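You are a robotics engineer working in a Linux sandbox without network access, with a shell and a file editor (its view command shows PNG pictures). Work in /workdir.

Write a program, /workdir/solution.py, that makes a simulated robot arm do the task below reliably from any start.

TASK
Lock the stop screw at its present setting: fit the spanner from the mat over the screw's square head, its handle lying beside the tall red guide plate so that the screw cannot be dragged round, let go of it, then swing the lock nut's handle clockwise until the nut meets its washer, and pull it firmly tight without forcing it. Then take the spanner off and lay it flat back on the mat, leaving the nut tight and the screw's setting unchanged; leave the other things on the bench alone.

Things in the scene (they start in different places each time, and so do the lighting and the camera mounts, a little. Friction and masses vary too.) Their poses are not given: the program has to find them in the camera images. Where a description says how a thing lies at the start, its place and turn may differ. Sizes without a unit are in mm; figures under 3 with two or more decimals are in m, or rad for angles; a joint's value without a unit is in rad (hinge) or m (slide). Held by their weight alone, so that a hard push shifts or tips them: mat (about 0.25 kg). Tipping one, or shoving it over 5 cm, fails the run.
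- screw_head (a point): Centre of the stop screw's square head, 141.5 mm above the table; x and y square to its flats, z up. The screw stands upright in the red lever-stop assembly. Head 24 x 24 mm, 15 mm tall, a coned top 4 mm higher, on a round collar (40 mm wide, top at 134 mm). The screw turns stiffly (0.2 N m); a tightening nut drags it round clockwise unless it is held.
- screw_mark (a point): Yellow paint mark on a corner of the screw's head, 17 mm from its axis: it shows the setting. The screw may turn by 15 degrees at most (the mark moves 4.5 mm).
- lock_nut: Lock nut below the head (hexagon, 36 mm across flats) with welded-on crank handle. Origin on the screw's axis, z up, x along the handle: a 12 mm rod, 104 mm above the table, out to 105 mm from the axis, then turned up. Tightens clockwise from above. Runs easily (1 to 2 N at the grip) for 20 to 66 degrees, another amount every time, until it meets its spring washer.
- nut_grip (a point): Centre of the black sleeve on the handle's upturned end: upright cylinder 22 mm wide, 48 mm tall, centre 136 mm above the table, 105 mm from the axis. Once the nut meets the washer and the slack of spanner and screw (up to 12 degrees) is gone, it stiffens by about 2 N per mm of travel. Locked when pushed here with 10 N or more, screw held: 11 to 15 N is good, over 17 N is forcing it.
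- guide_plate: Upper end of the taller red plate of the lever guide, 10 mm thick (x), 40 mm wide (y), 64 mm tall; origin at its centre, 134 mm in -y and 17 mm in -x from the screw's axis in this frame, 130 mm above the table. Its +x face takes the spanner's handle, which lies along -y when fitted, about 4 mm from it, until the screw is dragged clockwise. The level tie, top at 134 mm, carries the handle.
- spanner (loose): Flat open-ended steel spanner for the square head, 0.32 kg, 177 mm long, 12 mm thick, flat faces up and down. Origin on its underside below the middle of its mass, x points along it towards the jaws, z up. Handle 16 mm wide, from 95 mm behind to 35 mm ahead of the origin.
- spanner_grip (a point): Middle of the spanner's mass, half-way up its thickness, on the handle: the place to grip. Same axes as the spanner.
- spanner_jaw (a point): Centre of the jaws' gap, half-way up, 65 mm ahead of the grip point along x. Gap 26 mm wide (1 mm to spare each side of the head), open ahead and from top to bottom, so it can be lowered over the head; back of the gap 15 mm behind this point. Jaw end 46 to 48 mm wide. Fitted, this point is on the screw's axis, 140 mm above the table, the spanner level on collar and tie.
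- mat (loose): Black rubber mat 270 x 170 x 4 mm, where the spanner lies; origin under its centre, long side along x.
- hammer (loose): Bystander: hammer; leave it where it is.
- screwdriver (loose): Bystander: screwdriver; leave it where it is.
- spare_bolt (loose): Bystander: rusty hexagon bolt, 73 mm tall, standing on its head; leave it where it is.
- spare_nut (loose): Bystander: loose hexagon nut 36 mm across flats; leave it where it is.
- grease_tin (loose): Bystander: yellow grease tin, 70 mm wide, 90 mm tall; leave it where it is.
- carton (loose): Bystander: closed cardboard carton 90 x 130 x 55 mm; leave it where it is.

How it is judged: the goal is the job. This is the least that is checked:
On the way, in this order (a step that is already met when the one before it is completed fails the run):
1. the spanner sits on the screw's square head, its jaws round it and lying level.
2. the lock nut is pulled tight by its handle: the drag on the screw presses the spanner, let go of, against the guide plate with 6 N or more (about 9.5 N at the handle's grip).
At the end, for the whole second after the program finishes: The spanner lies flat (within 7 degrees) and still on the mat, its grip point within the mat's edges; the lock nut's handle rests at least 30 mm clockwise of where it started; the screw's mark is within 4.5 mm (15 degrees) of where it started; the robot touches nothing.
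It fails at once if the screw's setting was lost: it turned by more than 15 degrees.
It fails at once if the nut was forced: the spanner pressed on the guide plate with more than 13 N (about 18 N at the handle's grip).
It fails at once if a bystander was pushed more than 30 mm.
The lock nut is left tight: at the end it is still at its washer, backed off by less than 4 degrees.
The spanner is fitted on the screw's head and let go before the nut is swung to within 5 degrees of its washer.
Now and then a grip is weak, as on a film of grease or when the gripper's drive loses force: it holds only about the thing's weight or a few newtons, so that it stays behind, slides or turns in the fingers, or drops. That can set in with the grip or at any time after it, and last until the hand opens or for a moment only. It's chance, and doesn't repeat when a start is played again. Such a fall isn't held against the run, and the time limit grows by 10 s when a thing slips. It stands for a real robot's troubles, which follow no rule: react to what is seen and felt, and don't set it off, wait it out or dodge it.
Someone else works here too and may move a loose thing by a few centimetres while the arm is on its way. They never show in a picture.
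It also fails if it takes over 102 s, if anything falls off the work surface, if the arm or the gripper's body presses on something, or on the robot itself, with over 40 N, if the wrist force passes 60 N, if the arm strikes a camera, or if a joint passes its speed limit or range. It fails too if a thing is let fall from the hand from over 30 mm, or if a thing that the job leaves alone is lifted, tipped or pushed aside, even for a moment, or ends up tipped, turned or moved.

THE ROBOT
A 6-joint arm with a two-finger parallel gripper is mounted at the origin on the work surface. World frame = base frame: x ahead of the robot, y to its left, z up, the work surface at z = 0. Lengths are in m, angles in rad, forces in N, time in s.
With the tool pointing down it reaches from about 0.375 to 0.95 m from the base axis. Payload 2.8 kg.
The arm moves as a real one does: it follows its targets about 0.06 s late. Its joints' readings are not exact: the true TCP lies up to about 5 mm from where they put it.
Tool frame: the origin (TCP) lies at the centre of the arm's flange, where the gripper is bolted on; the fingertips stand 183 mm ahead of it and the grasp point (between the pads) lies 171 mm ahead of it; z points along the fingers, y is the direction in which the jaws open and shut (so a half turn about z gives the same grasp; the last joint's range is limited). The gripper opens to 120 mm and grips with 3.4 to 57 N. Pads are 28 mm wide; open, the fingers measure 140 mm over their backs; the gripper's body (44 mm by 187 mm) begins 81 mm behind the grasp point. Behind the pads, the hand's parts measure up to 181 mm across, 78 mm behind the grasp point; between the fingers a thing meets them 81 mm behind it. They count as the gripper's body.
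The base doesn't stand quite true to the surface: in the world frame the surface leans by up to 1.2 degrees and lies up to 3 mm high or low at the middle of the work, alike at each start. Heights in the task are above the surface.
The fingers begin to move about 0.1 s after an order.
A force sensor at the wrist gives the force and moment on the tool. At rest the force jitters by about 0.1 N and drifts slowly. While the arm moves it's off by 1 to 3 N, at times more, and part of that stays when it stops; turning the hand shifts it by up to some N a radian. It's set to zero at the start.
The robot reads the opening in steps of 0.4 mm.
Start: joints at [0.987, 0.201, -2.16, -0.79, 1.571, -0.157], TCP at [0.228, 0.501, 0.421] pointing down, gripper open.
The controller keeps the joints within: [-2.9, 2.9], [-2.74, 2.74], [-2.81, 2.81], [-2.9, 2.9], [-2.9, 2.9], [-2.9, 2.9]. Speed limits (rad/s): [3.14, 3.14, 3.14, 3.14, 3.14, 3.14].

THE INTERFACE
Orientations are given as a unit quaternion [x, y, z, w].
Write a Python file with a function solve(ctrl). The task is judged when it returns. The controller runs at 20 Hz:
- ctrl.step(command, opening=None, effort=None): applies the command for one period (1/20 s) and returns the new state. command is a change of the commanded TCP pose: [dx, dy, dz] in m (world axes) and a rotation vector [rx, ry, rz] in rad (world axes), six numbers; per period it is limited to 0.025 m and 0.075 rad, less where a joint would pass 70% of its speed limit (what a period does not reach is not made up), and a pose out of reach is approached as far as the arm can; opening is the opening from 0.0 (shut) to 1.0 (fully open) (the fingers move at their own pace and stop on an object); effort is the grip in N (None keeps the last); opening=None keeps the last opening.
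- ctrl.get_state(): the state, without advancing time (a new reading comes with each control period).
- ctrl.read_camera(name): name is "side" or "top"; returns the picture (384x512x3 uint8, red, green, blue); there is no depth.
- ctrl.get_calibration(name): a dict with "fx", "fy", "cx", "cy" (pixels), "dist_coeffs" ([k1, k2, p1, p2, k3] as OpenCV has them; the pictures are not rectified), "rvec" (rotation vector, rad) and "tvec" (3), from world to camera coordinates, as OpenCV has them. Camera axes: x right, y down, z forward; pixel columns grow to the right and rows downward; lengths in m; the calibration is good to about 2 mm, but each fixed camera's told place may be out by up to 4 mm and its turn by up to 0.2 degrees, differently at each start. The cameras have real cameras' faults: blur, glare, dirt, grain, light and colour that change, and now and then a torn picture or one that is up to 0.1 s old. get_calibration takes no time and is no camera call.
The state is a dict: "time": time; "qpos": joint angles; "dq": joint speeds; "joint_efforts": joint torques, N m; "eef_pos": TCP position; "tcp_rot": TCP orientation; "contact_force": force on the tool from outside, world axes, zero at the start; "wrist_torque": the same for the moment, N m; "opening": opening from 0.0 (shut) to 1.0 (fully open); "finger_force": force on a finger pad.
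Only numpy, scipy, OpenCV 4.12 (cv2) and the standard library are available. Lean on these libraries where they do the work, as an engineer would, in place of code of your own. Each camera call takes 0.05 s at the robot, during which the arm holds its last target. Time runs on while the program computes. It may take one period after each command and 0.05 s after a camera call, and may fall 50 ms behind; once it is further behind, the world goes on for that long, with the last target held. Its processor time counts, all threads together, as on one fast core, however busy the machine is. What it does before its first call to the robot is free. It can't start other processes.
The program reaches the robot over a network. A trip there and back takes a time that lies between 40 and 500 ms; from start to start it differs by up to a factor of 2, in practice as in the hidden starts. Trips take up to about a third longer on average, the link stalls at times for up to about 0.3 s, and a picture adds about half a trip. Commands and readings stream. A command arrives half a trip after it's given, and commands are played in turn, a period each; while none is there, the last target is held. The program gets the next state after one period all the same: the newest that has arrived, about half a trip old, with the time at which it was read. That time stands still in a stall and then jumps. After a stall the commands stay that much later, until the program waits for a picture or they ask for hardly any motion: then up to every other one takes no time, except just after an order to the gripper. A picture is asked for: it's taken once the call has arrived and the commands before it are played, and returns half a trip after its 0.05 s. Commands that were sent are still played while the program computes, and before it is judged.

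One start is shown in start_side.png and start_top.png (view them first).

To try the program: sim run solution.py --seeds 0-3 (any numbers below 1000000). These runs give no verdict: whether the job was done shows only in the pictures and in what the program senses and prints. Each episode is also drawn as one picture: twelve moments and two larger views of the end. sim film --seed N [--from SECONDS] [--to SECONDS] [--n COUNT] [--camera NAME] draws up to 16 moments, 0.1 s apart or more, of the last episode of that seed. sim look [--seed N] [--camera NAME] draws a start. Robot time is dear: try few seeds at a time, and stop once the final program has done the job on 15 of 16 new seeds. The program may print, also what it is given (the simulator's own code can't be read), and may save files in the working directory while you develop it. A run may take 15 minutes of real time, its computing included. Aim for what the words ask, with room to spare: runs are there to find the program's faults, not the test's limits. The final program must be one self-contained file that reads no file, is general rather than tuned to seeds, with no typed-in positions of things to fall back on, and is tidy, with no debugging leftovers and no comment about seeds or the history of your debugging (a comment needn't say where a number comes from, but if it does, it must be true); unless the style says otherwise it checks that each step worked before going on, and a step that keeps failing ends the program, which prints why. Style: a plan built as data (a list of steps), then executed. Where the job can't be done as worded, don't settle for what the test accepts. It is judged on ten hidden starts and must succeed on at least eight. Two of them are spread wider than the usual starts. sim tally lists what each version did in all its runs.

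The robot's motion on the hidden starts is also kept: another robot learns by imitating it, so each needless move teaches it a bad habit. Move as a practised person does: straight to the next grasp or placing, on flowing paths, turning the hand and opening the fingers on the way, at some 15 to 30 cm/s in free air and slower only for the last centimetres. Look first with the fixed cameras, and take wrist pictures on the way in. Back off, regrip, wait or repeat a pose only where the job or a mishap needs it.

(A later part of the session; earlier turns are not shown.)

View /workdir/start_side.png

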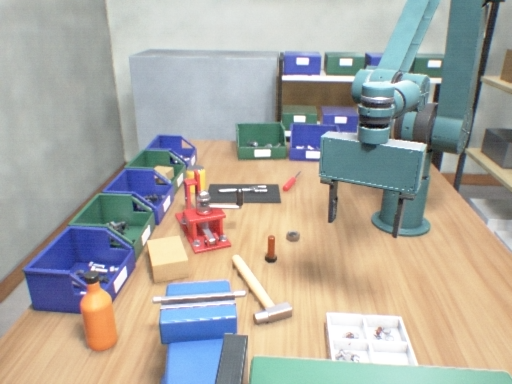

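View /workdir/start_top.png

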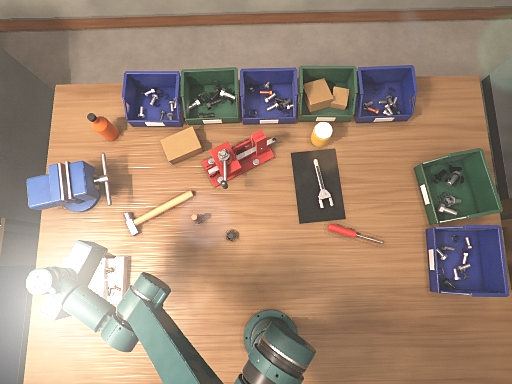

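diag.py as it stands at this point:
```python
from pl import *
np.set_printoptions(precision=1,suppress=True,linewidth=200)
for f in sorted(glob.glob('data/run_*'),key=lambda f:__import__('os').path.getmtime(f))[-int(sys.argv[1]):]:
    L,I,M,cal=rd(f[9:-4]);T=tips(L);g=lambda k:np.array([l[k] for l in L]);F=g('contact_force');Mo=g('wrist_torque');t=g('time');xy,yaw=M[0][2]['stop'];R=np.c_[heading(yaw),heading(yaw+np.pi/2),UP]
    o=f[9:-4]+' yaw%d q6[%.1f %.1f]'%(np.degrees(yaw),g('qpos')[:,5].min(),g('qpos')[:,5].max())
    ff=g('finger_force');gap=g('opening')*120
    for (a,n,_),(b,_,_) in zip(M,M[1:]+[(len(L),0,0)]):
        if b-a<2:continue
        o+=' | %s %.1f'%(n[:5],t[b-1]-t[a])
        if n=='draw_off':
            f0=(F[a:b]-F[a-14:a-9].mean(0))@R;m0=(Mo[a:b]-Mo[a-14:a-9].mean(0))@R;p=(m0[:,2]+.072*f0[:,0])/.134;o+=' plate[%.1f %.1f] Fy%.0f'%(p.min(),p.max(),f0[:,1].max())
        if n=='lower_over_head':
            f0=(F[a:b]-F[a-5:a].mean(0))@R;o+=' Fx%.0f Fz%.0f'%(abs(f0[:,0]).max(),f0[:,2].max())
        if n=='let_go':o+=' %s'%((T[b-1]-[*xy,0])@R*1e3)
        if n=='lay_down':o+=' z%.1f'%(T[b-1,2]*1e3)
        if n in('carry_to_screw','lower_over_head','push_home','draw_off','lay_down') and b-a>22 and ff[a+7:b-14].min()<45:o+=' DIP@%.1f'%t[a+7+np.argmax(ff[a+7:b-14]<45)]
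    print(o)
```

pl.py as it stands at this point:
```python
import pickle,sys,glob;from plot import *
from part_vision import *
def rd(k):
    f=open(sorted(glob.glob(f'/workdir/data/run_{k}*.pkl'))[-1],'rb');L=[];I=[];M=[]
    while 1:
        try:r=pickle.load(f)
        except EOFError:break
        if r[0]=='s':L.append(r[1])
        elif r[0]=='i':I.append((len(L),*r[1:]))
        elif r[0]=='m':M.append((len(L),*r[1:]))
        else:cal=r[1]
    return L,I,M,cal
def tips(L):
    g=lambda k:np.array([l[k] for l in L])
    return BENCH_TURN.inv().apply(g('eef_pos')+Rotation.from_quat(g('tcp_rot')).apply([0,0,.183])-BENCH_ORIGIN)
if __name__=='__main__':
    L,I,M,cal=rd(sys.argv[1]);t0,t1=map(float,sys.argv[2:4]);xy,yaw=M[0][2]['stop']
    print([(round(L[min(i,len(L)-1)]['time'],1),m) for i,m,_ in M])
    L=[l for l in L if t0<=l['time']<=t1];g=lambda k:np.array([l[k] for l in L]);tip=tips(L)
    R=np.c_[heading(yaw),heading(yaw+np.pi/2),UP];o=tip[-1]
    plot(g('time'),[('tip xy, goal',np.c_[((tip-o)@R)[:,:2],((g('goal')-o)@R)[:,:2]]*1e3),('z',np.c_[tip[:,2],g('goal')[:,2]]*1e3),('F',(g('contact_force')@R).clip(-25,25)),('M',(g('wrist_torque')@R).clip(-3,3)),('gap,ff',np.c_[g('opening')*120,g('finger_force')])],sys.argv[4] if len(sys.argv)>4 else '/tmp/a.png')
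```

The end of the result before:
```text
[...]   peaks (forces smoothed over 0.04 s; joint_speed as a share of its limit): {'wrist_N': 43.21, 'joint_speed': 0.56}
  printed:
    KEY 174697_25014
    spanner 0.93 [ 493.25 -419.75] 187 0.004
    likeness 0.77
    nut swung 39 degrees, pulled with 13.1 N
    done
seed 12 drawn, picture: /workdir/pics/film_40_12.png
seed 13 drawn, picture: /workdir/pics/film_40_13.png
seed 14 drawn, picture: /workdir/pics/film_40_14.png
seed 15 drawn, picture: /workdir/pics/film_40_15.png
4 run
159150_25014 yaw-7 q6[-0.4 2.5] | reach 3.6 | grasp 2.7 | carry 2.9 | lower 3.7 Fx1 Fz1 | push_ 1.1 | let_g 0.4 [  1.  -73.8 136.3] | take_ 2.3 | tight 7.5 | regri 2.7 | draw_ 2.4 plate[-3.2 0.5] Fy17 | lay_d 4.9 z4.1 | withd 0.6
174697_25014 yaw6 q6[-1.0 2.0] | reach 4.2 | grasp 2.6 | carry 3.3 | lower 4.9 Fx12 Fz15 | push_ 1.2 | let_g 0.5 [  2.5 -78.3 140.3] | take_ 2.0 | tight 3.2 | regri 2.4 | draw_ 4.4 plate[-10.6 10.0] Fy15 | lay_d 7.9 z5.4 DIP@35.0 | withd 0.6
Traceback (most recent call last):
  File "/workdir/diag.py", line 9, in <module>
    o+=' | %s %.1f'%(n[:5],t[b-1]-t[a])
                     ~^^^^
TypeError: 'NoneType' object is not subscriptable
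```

```bash
cd /workdir; sed -i 's/n\[:5\]/str(n)[:5]/' diag.py; python3 diag.py 4; python3 pl.py 174697_ 10 40 /tmp/a.png;python3 pl.py 23355_ 20 31 /tmp/b.png; python3 pl.py 159150_ 17 27 /tmp/c.png
```

View /tmp/a.png

View /tmp/b.png

View /tmp/c.png

```text
159150_25014 yaw-7 q6[-0.4 2.5] | reach 3.6 | grasp 2.7 | carry 2.9 | lower 3.7 Fx1 Fz1 | push_ 1.1 | let_g 0.4 [  1.  -73.8 136.3] | take_ 2.3 | tight 7.5 | regri 2.7 | draw_ 2.4 plate[-3.2 0.5] Fy17 | lay_d 4.9 z4.1 | withd 0.6
174697_25014 yaw6 q6[-1.0 2.0] | reach 4.2 | grasp 2.6 | carry 3.3 | lower 4.9 Fx12 Fz15 | push_ 1.2 | let_g 0.5 [  2.5 -78.3 140.3] | take_ 2.0 | tight 3.2 | regri 2.4 | draw_ 4.4 plate[-10.6 10.0] Fy15 | lay_d 7.9 z5.4 DIP@35.0 | withd 0.6
23355_25014 yaw40 q6[-0.7 1.3] | reach 3.8 | grasp 2.3 | carry 2.6 | lower 3.5 Fx6 Fz9 | push_ 1.1 | let_g 0.4 [ -1.8 -72.7 140.5] | take_ 1.8 | tight 2.6 | regri 2.3 | draw_ 1.4 plate[-3.1 1.1] Fy2 DIP@23.3 | None 0.1 | regri 1.7 | draw_ 3.1 plate[-8.7 3.2] Fy20 | lay_d 4.5 z4.4 | withd 0.6
87672_25014 yaw17 q6[-0.9 1.5] | reach 4.2 | grasp 2.1 | carry 2.7 | lower 2.8 Fx3 Fz8 | push_ 1.3 | let_g 0.3 [ -2.6 -73.9 138.2] | take_ 2.2 | tight 4.4 | regri 2.3 | draw_ 1.8 plate[-2.3 5.7] Fy1 DIP@24.8 | None 0.1 | regri 1.8 | draw_ 3.8 plate[-6.3 6.5] Fy9 | lay_d 4.7 z4.5 | withd 0.6
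[(1.8, 'reach'), (6.3, 'grasp'), (9.0, 'carry_to_screw'), (12.4, 'lower_over_head'), (17.4, 'push_home'), (18.7, 'let_go'), (19.2, 'take_crank'), (21.2, 'tighten'), (24.5, 'regrip'), (27.0, 'draw_off'), (31.4, 'lay_down'), (39.3, 'withdraw')]
[(1.7, 'reach'), (5.9, 'grasp'), (8.2, 'carry_to_screw'), (10.8, 'lower_over_head'), (14.3, 'push_home'), (15.5, 'let_go'), (15.9, 'take_crank'), (17.8, 'tighten'), (20.5, 'regrip'), (22.9, 'draw_off'), (24.4, None), (24.5, 'regrip'), (26.3, 'draw_off'), (29.4, 'lay_down'), (33.9, 'withdraw')]
[(2.0, 'reach'), (5.9, 'grasp'), (8.7, 'carry_to_screw'), (11.6, 'lower_over_head'), (15.4, 'push_home'), (16.5, 'let_go'), (17.0, 'take_crank'), (19.4, 'tighten'), (27.1, 'regrip'), (29.8, 'draw_off'), (32.2, 'lay_down'), (37.2, 'withdraw')]
```

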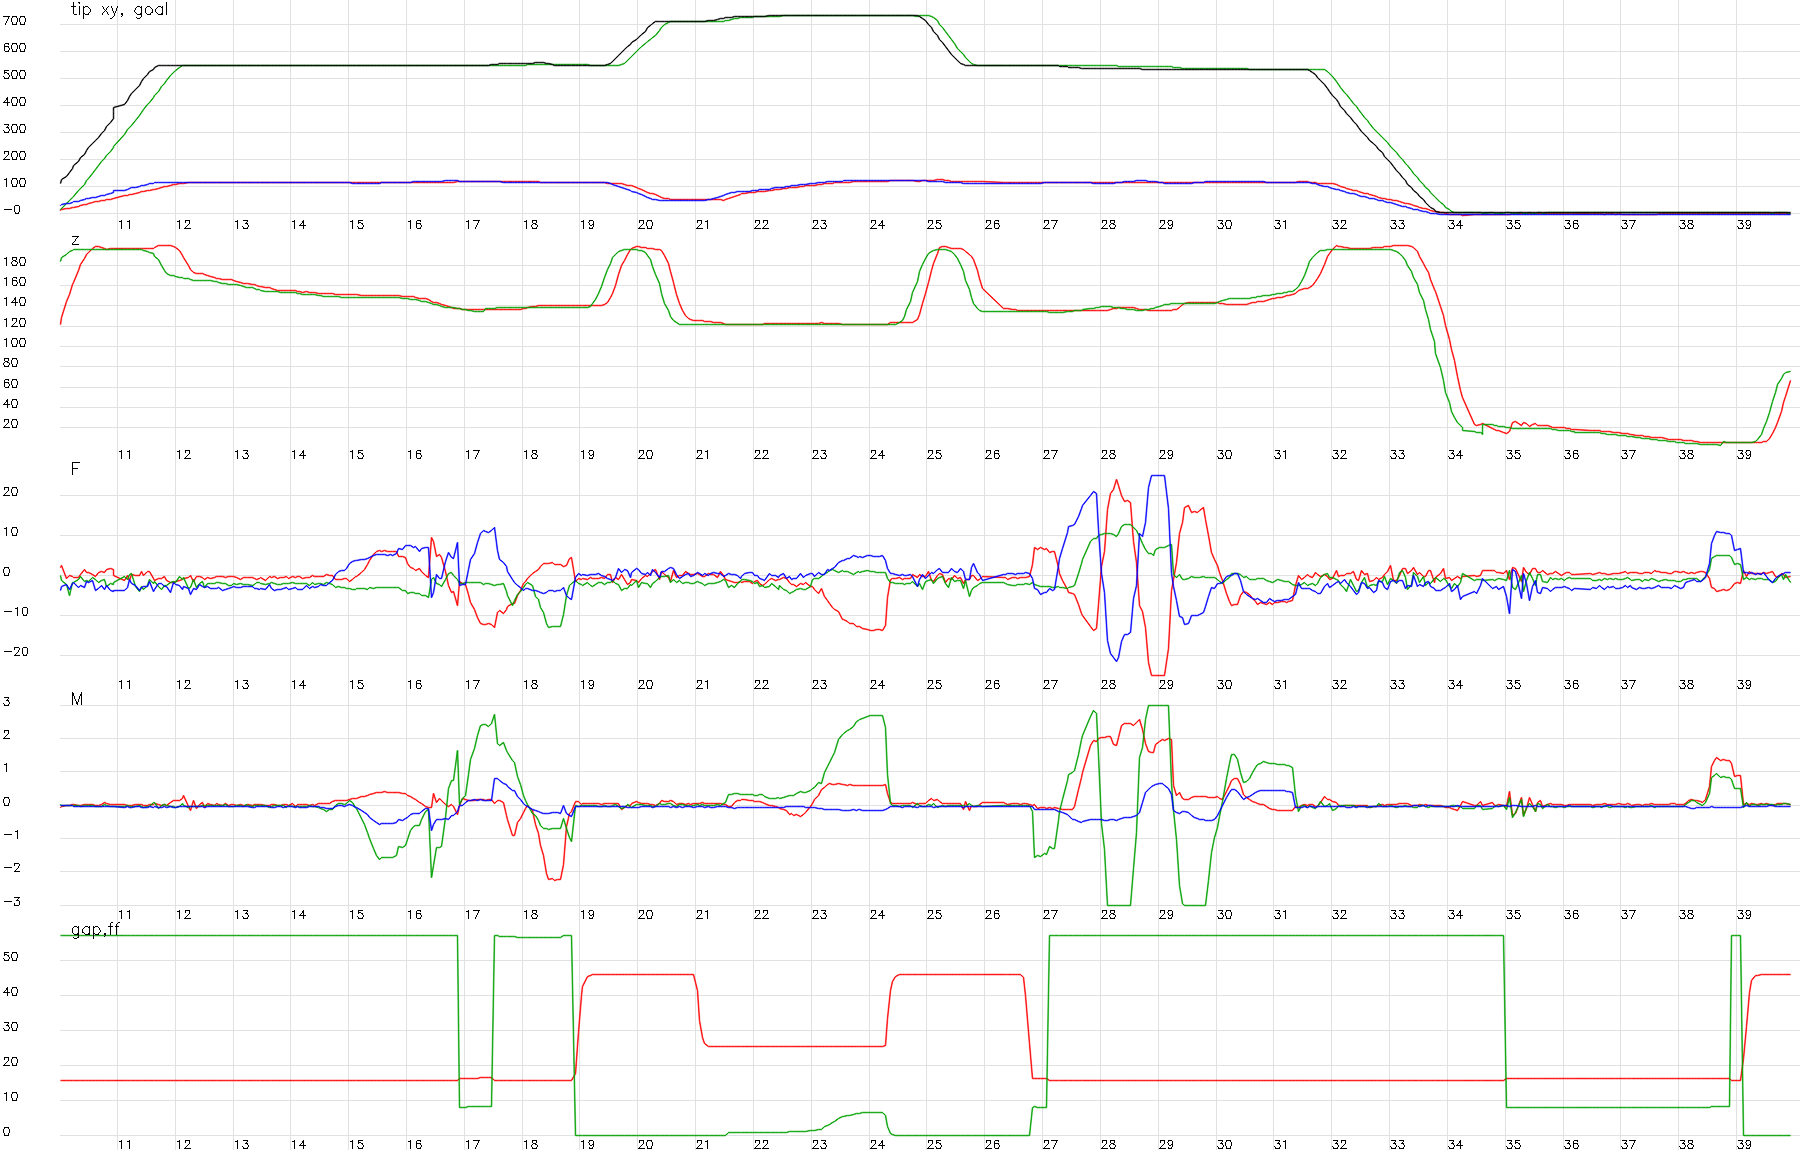

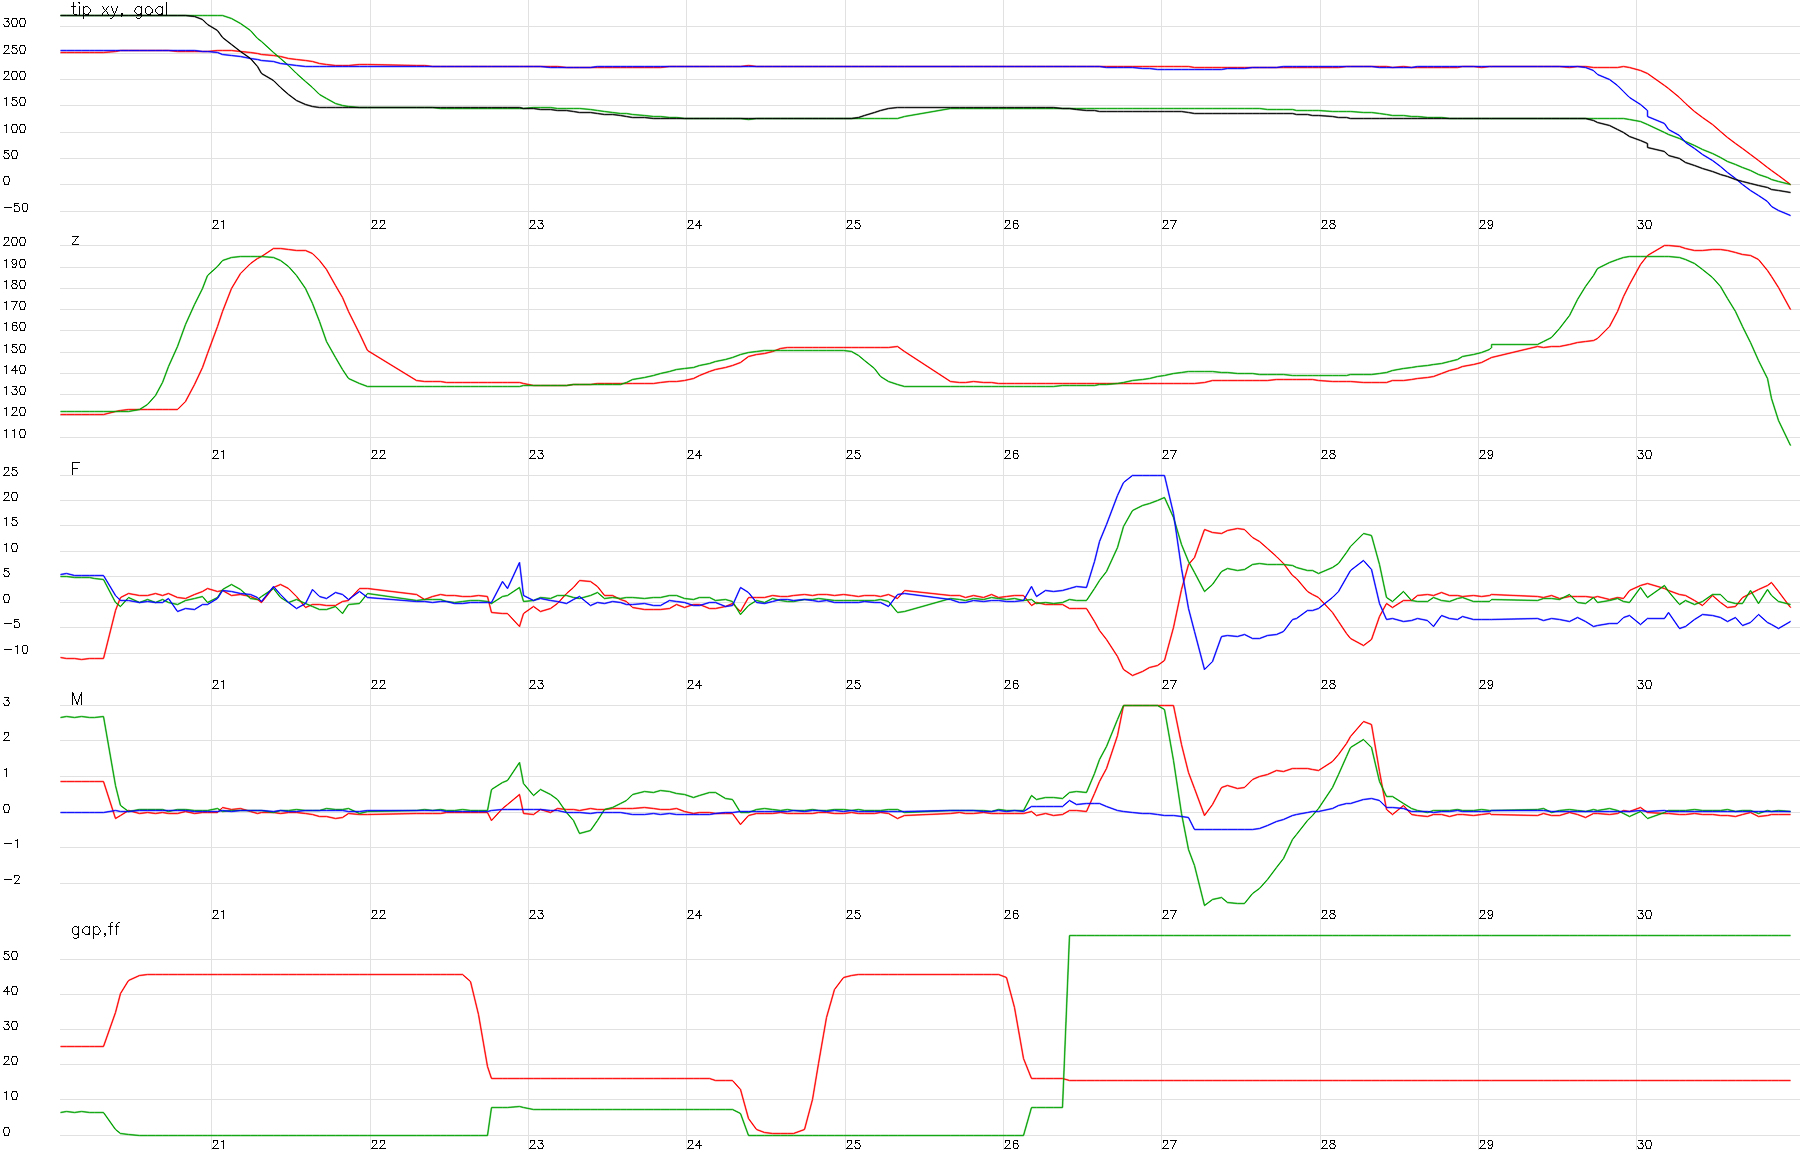

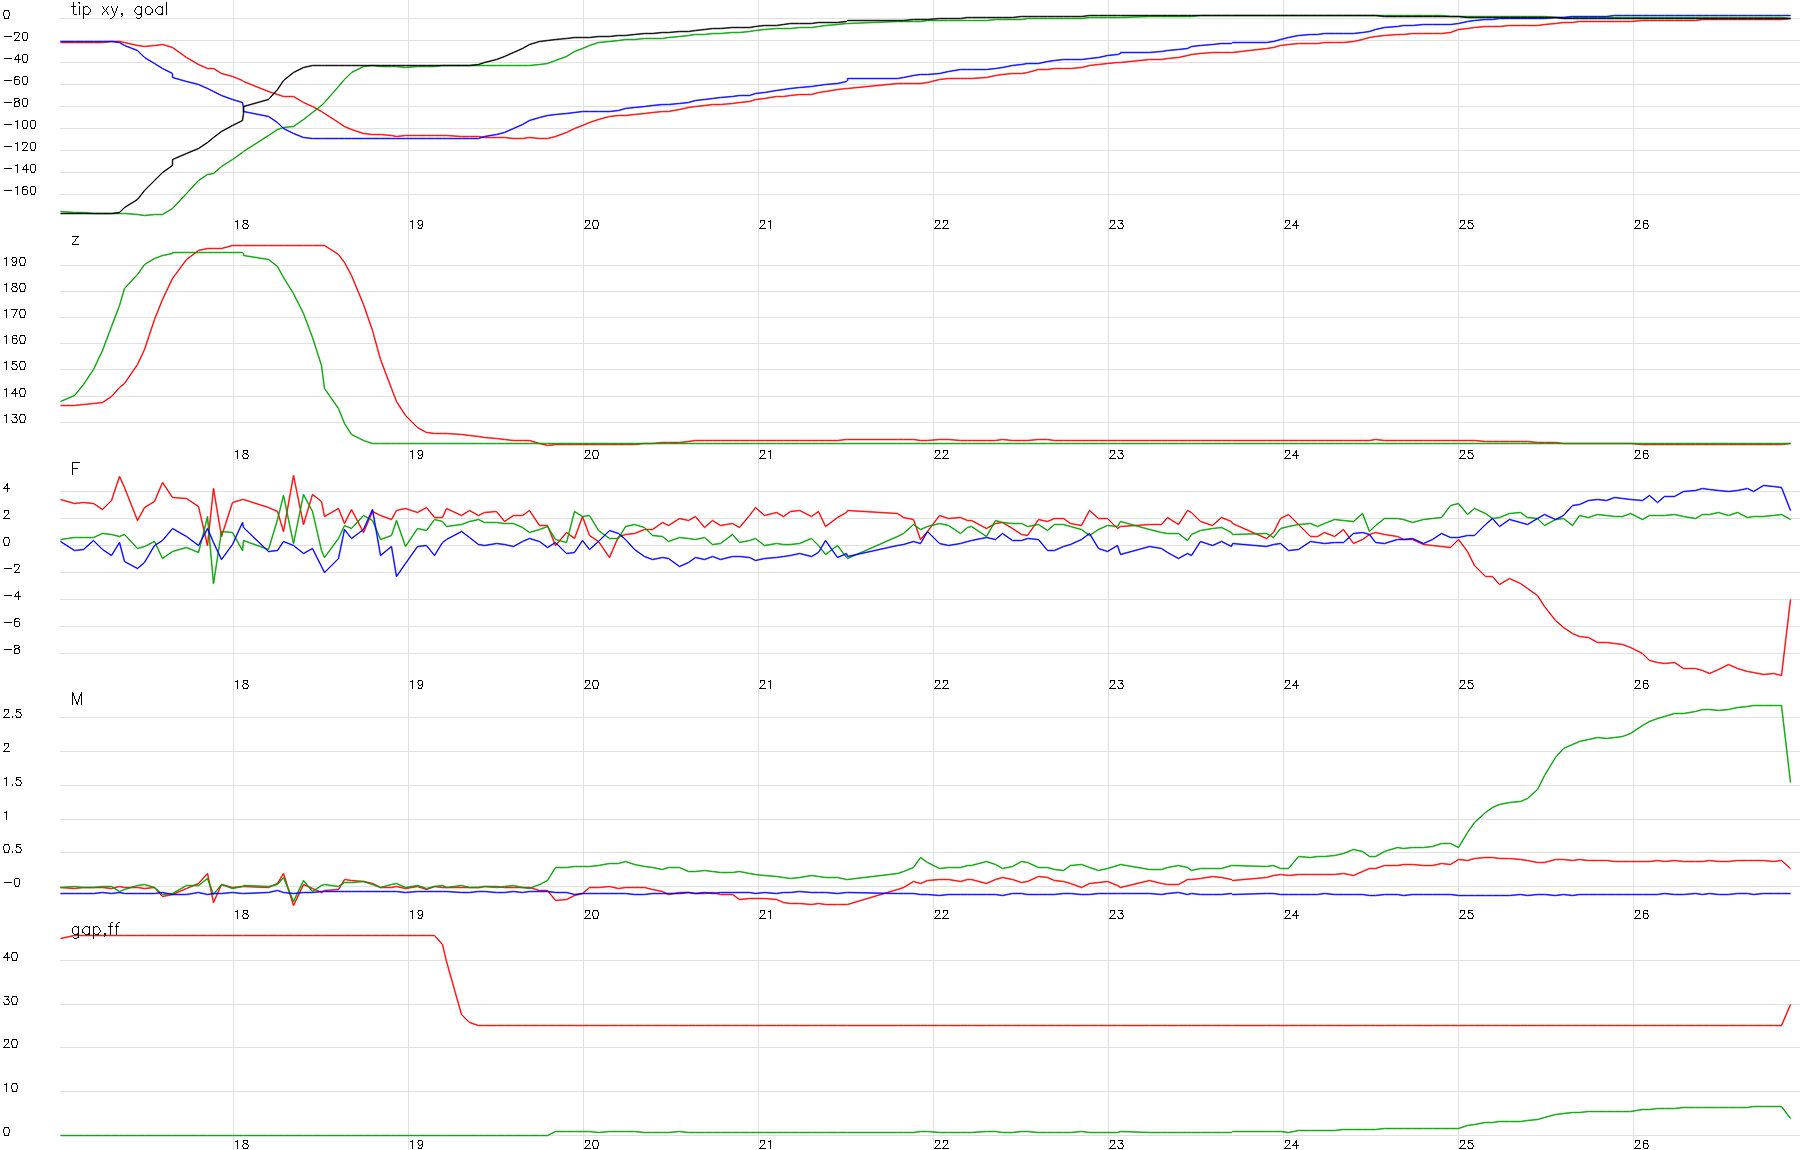

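```bash
cd /workdir; python3 pl.py 174697_ 13.5 19 /tmp/a.png; python3 - <<'E'
from pl import *
np.set_printoptions(precision=1,suppress=True,linewidth=200)
for f in sorted(glob.glob('data/run_*')):
    L,I,M,cal=rd(f[9:-4]);T=tips(L)
    for (a,n,v),(b,_,_) in zip(M,M[1:]+[(len(L),0,0)]):
        if n!='tighten':continue
        st=Pose(*v['stop']);p=np.array([2*l['finger_force'] for l in L[a:b]]);q=local(st,T[a:b]);s=-np.arctan2(q[:,1],q[:,0])*105;e=np.argmax(p)
        g=local(st,np.array([l['goal'] for l in L[a:b]]));sg=-np.arctan2(g[:,1],g[:,0])*105
        free=np.median(p[8:max(e//2,12)]);i1=np.nonzero(p[:e]<free+.45)[0][-1];i2=np.nonzero(p[:e]<3.5)[0][-1];i0=np.argmax(p>.6)
        print(f[9:-4],'free %.2f max %.1f warn %.1f stiff %.1f lead %.1f  first %.1f dur %.1f'%(free,p[e],s[i2]-s[i1],s[e]-s[i2],sg.max()-s[e],s[i0]+v['crank']*105,L[b-1]['time']-L[a]['time']))
E
```

View /tmp/a.png

```text
[(1.8, 'reach'), (6.3, 'grasp'), (9.0, 'carry_to_screw'), (12.4, 'lower_over_head'), (17.4, 'push_home'), (18.7, 'let_go'), (19.2, 'take_crank'), (21.2, 'tighten'), (24.5, 'regrip'), (27.0, 'draw_off'), (31.4, 'lay_down'), (39.3, 'withdraw')]
111527_24606 free 1.38 max 13.2 warn 18.6 stiff 8.8 lead 3.6  first 1.5 dur 4.3
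127729_24580 free 1.45 max 12.8 warn 12.5 stiff 8.8 lead 4.1  first 7.4 dur 3.4
159150_25014 free 1.31 max 13.0 warn 13.6 stiff 9.7 lead 4.0  first 4.6 dur 7.5
167492_24579 free 1.40 max 13.5 warn 13.5 stiff 10.9 lead 3.3  first 4.5 dur 3.5
169805_24736 free 1.42 max 12.9 warn 13.6 stiff 9.0 lead 4.3  first 0.9 dur 3.8
174697_25014 free 1.41 max 13.1 warn 14.1 stiff 9.0 lead 3.6  first 5.3 dur 3.2
18144_24418 free 1.31 max 13.0 warn 14.4 stiff 10.3 lead 3.5  first 1.6 dur 3.2
183027_24673 free 1.26 max 13.7 warn 15.4 stiff 11.3 lead 3.1  first 0.5 dur 3.2
203068_24673 free 1.35 max 12.7 warn 16.6 stiff 9.6 lead 4.2  first 6.5 dur 5.2
203068_24736 free 1.36 max 12.8 warn 16.6 stiff 9.5 lead 4.4  first 6.7 dur 5.3
214879_24418 free 1.24 max 11.9 warn 16.3 stiff 9.7 lead 3.4  first 0.1 dur 3.3
23355_24736 free 1.28 max 13.2 warn 14.7 stiff 9.2 lead 3.7  first 0.0 dur 2.7
23355_25014 free 1.29 max 13.2 warn 14.6 stiff 8.9 lead 3.6  first 0.3 dur 2.6
254670_24736 free 1.33 max 13.9 warn 15.5 stiff 10.0 lead 3.0  first 8.6 dur 3.9
81176_24604 free 1.34 max 12.9 warn 14.0 stiff 9.3 lead 3.7  first 0.5 dur 3.8
81461_24580 free 1.39 max 13.1 warn 13.1 stiff 9.3 lead 3.6  first 3.1 dur 3.2
87672_25014 free 1.34 max 13.5 warn 13.6 stiff 12.2 lead 3.6  first 0.2 dur 4.4
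91214_24418 free 1.22 max 12.8 warn 15.7 stiff 8.0 lead 3.5  first 0.7 dur 4.3
91214_24579 free 1.23 max 12.8 warn 13.4 stiff 10.5 lead 4.1  first 0.5 dur 4.5
```

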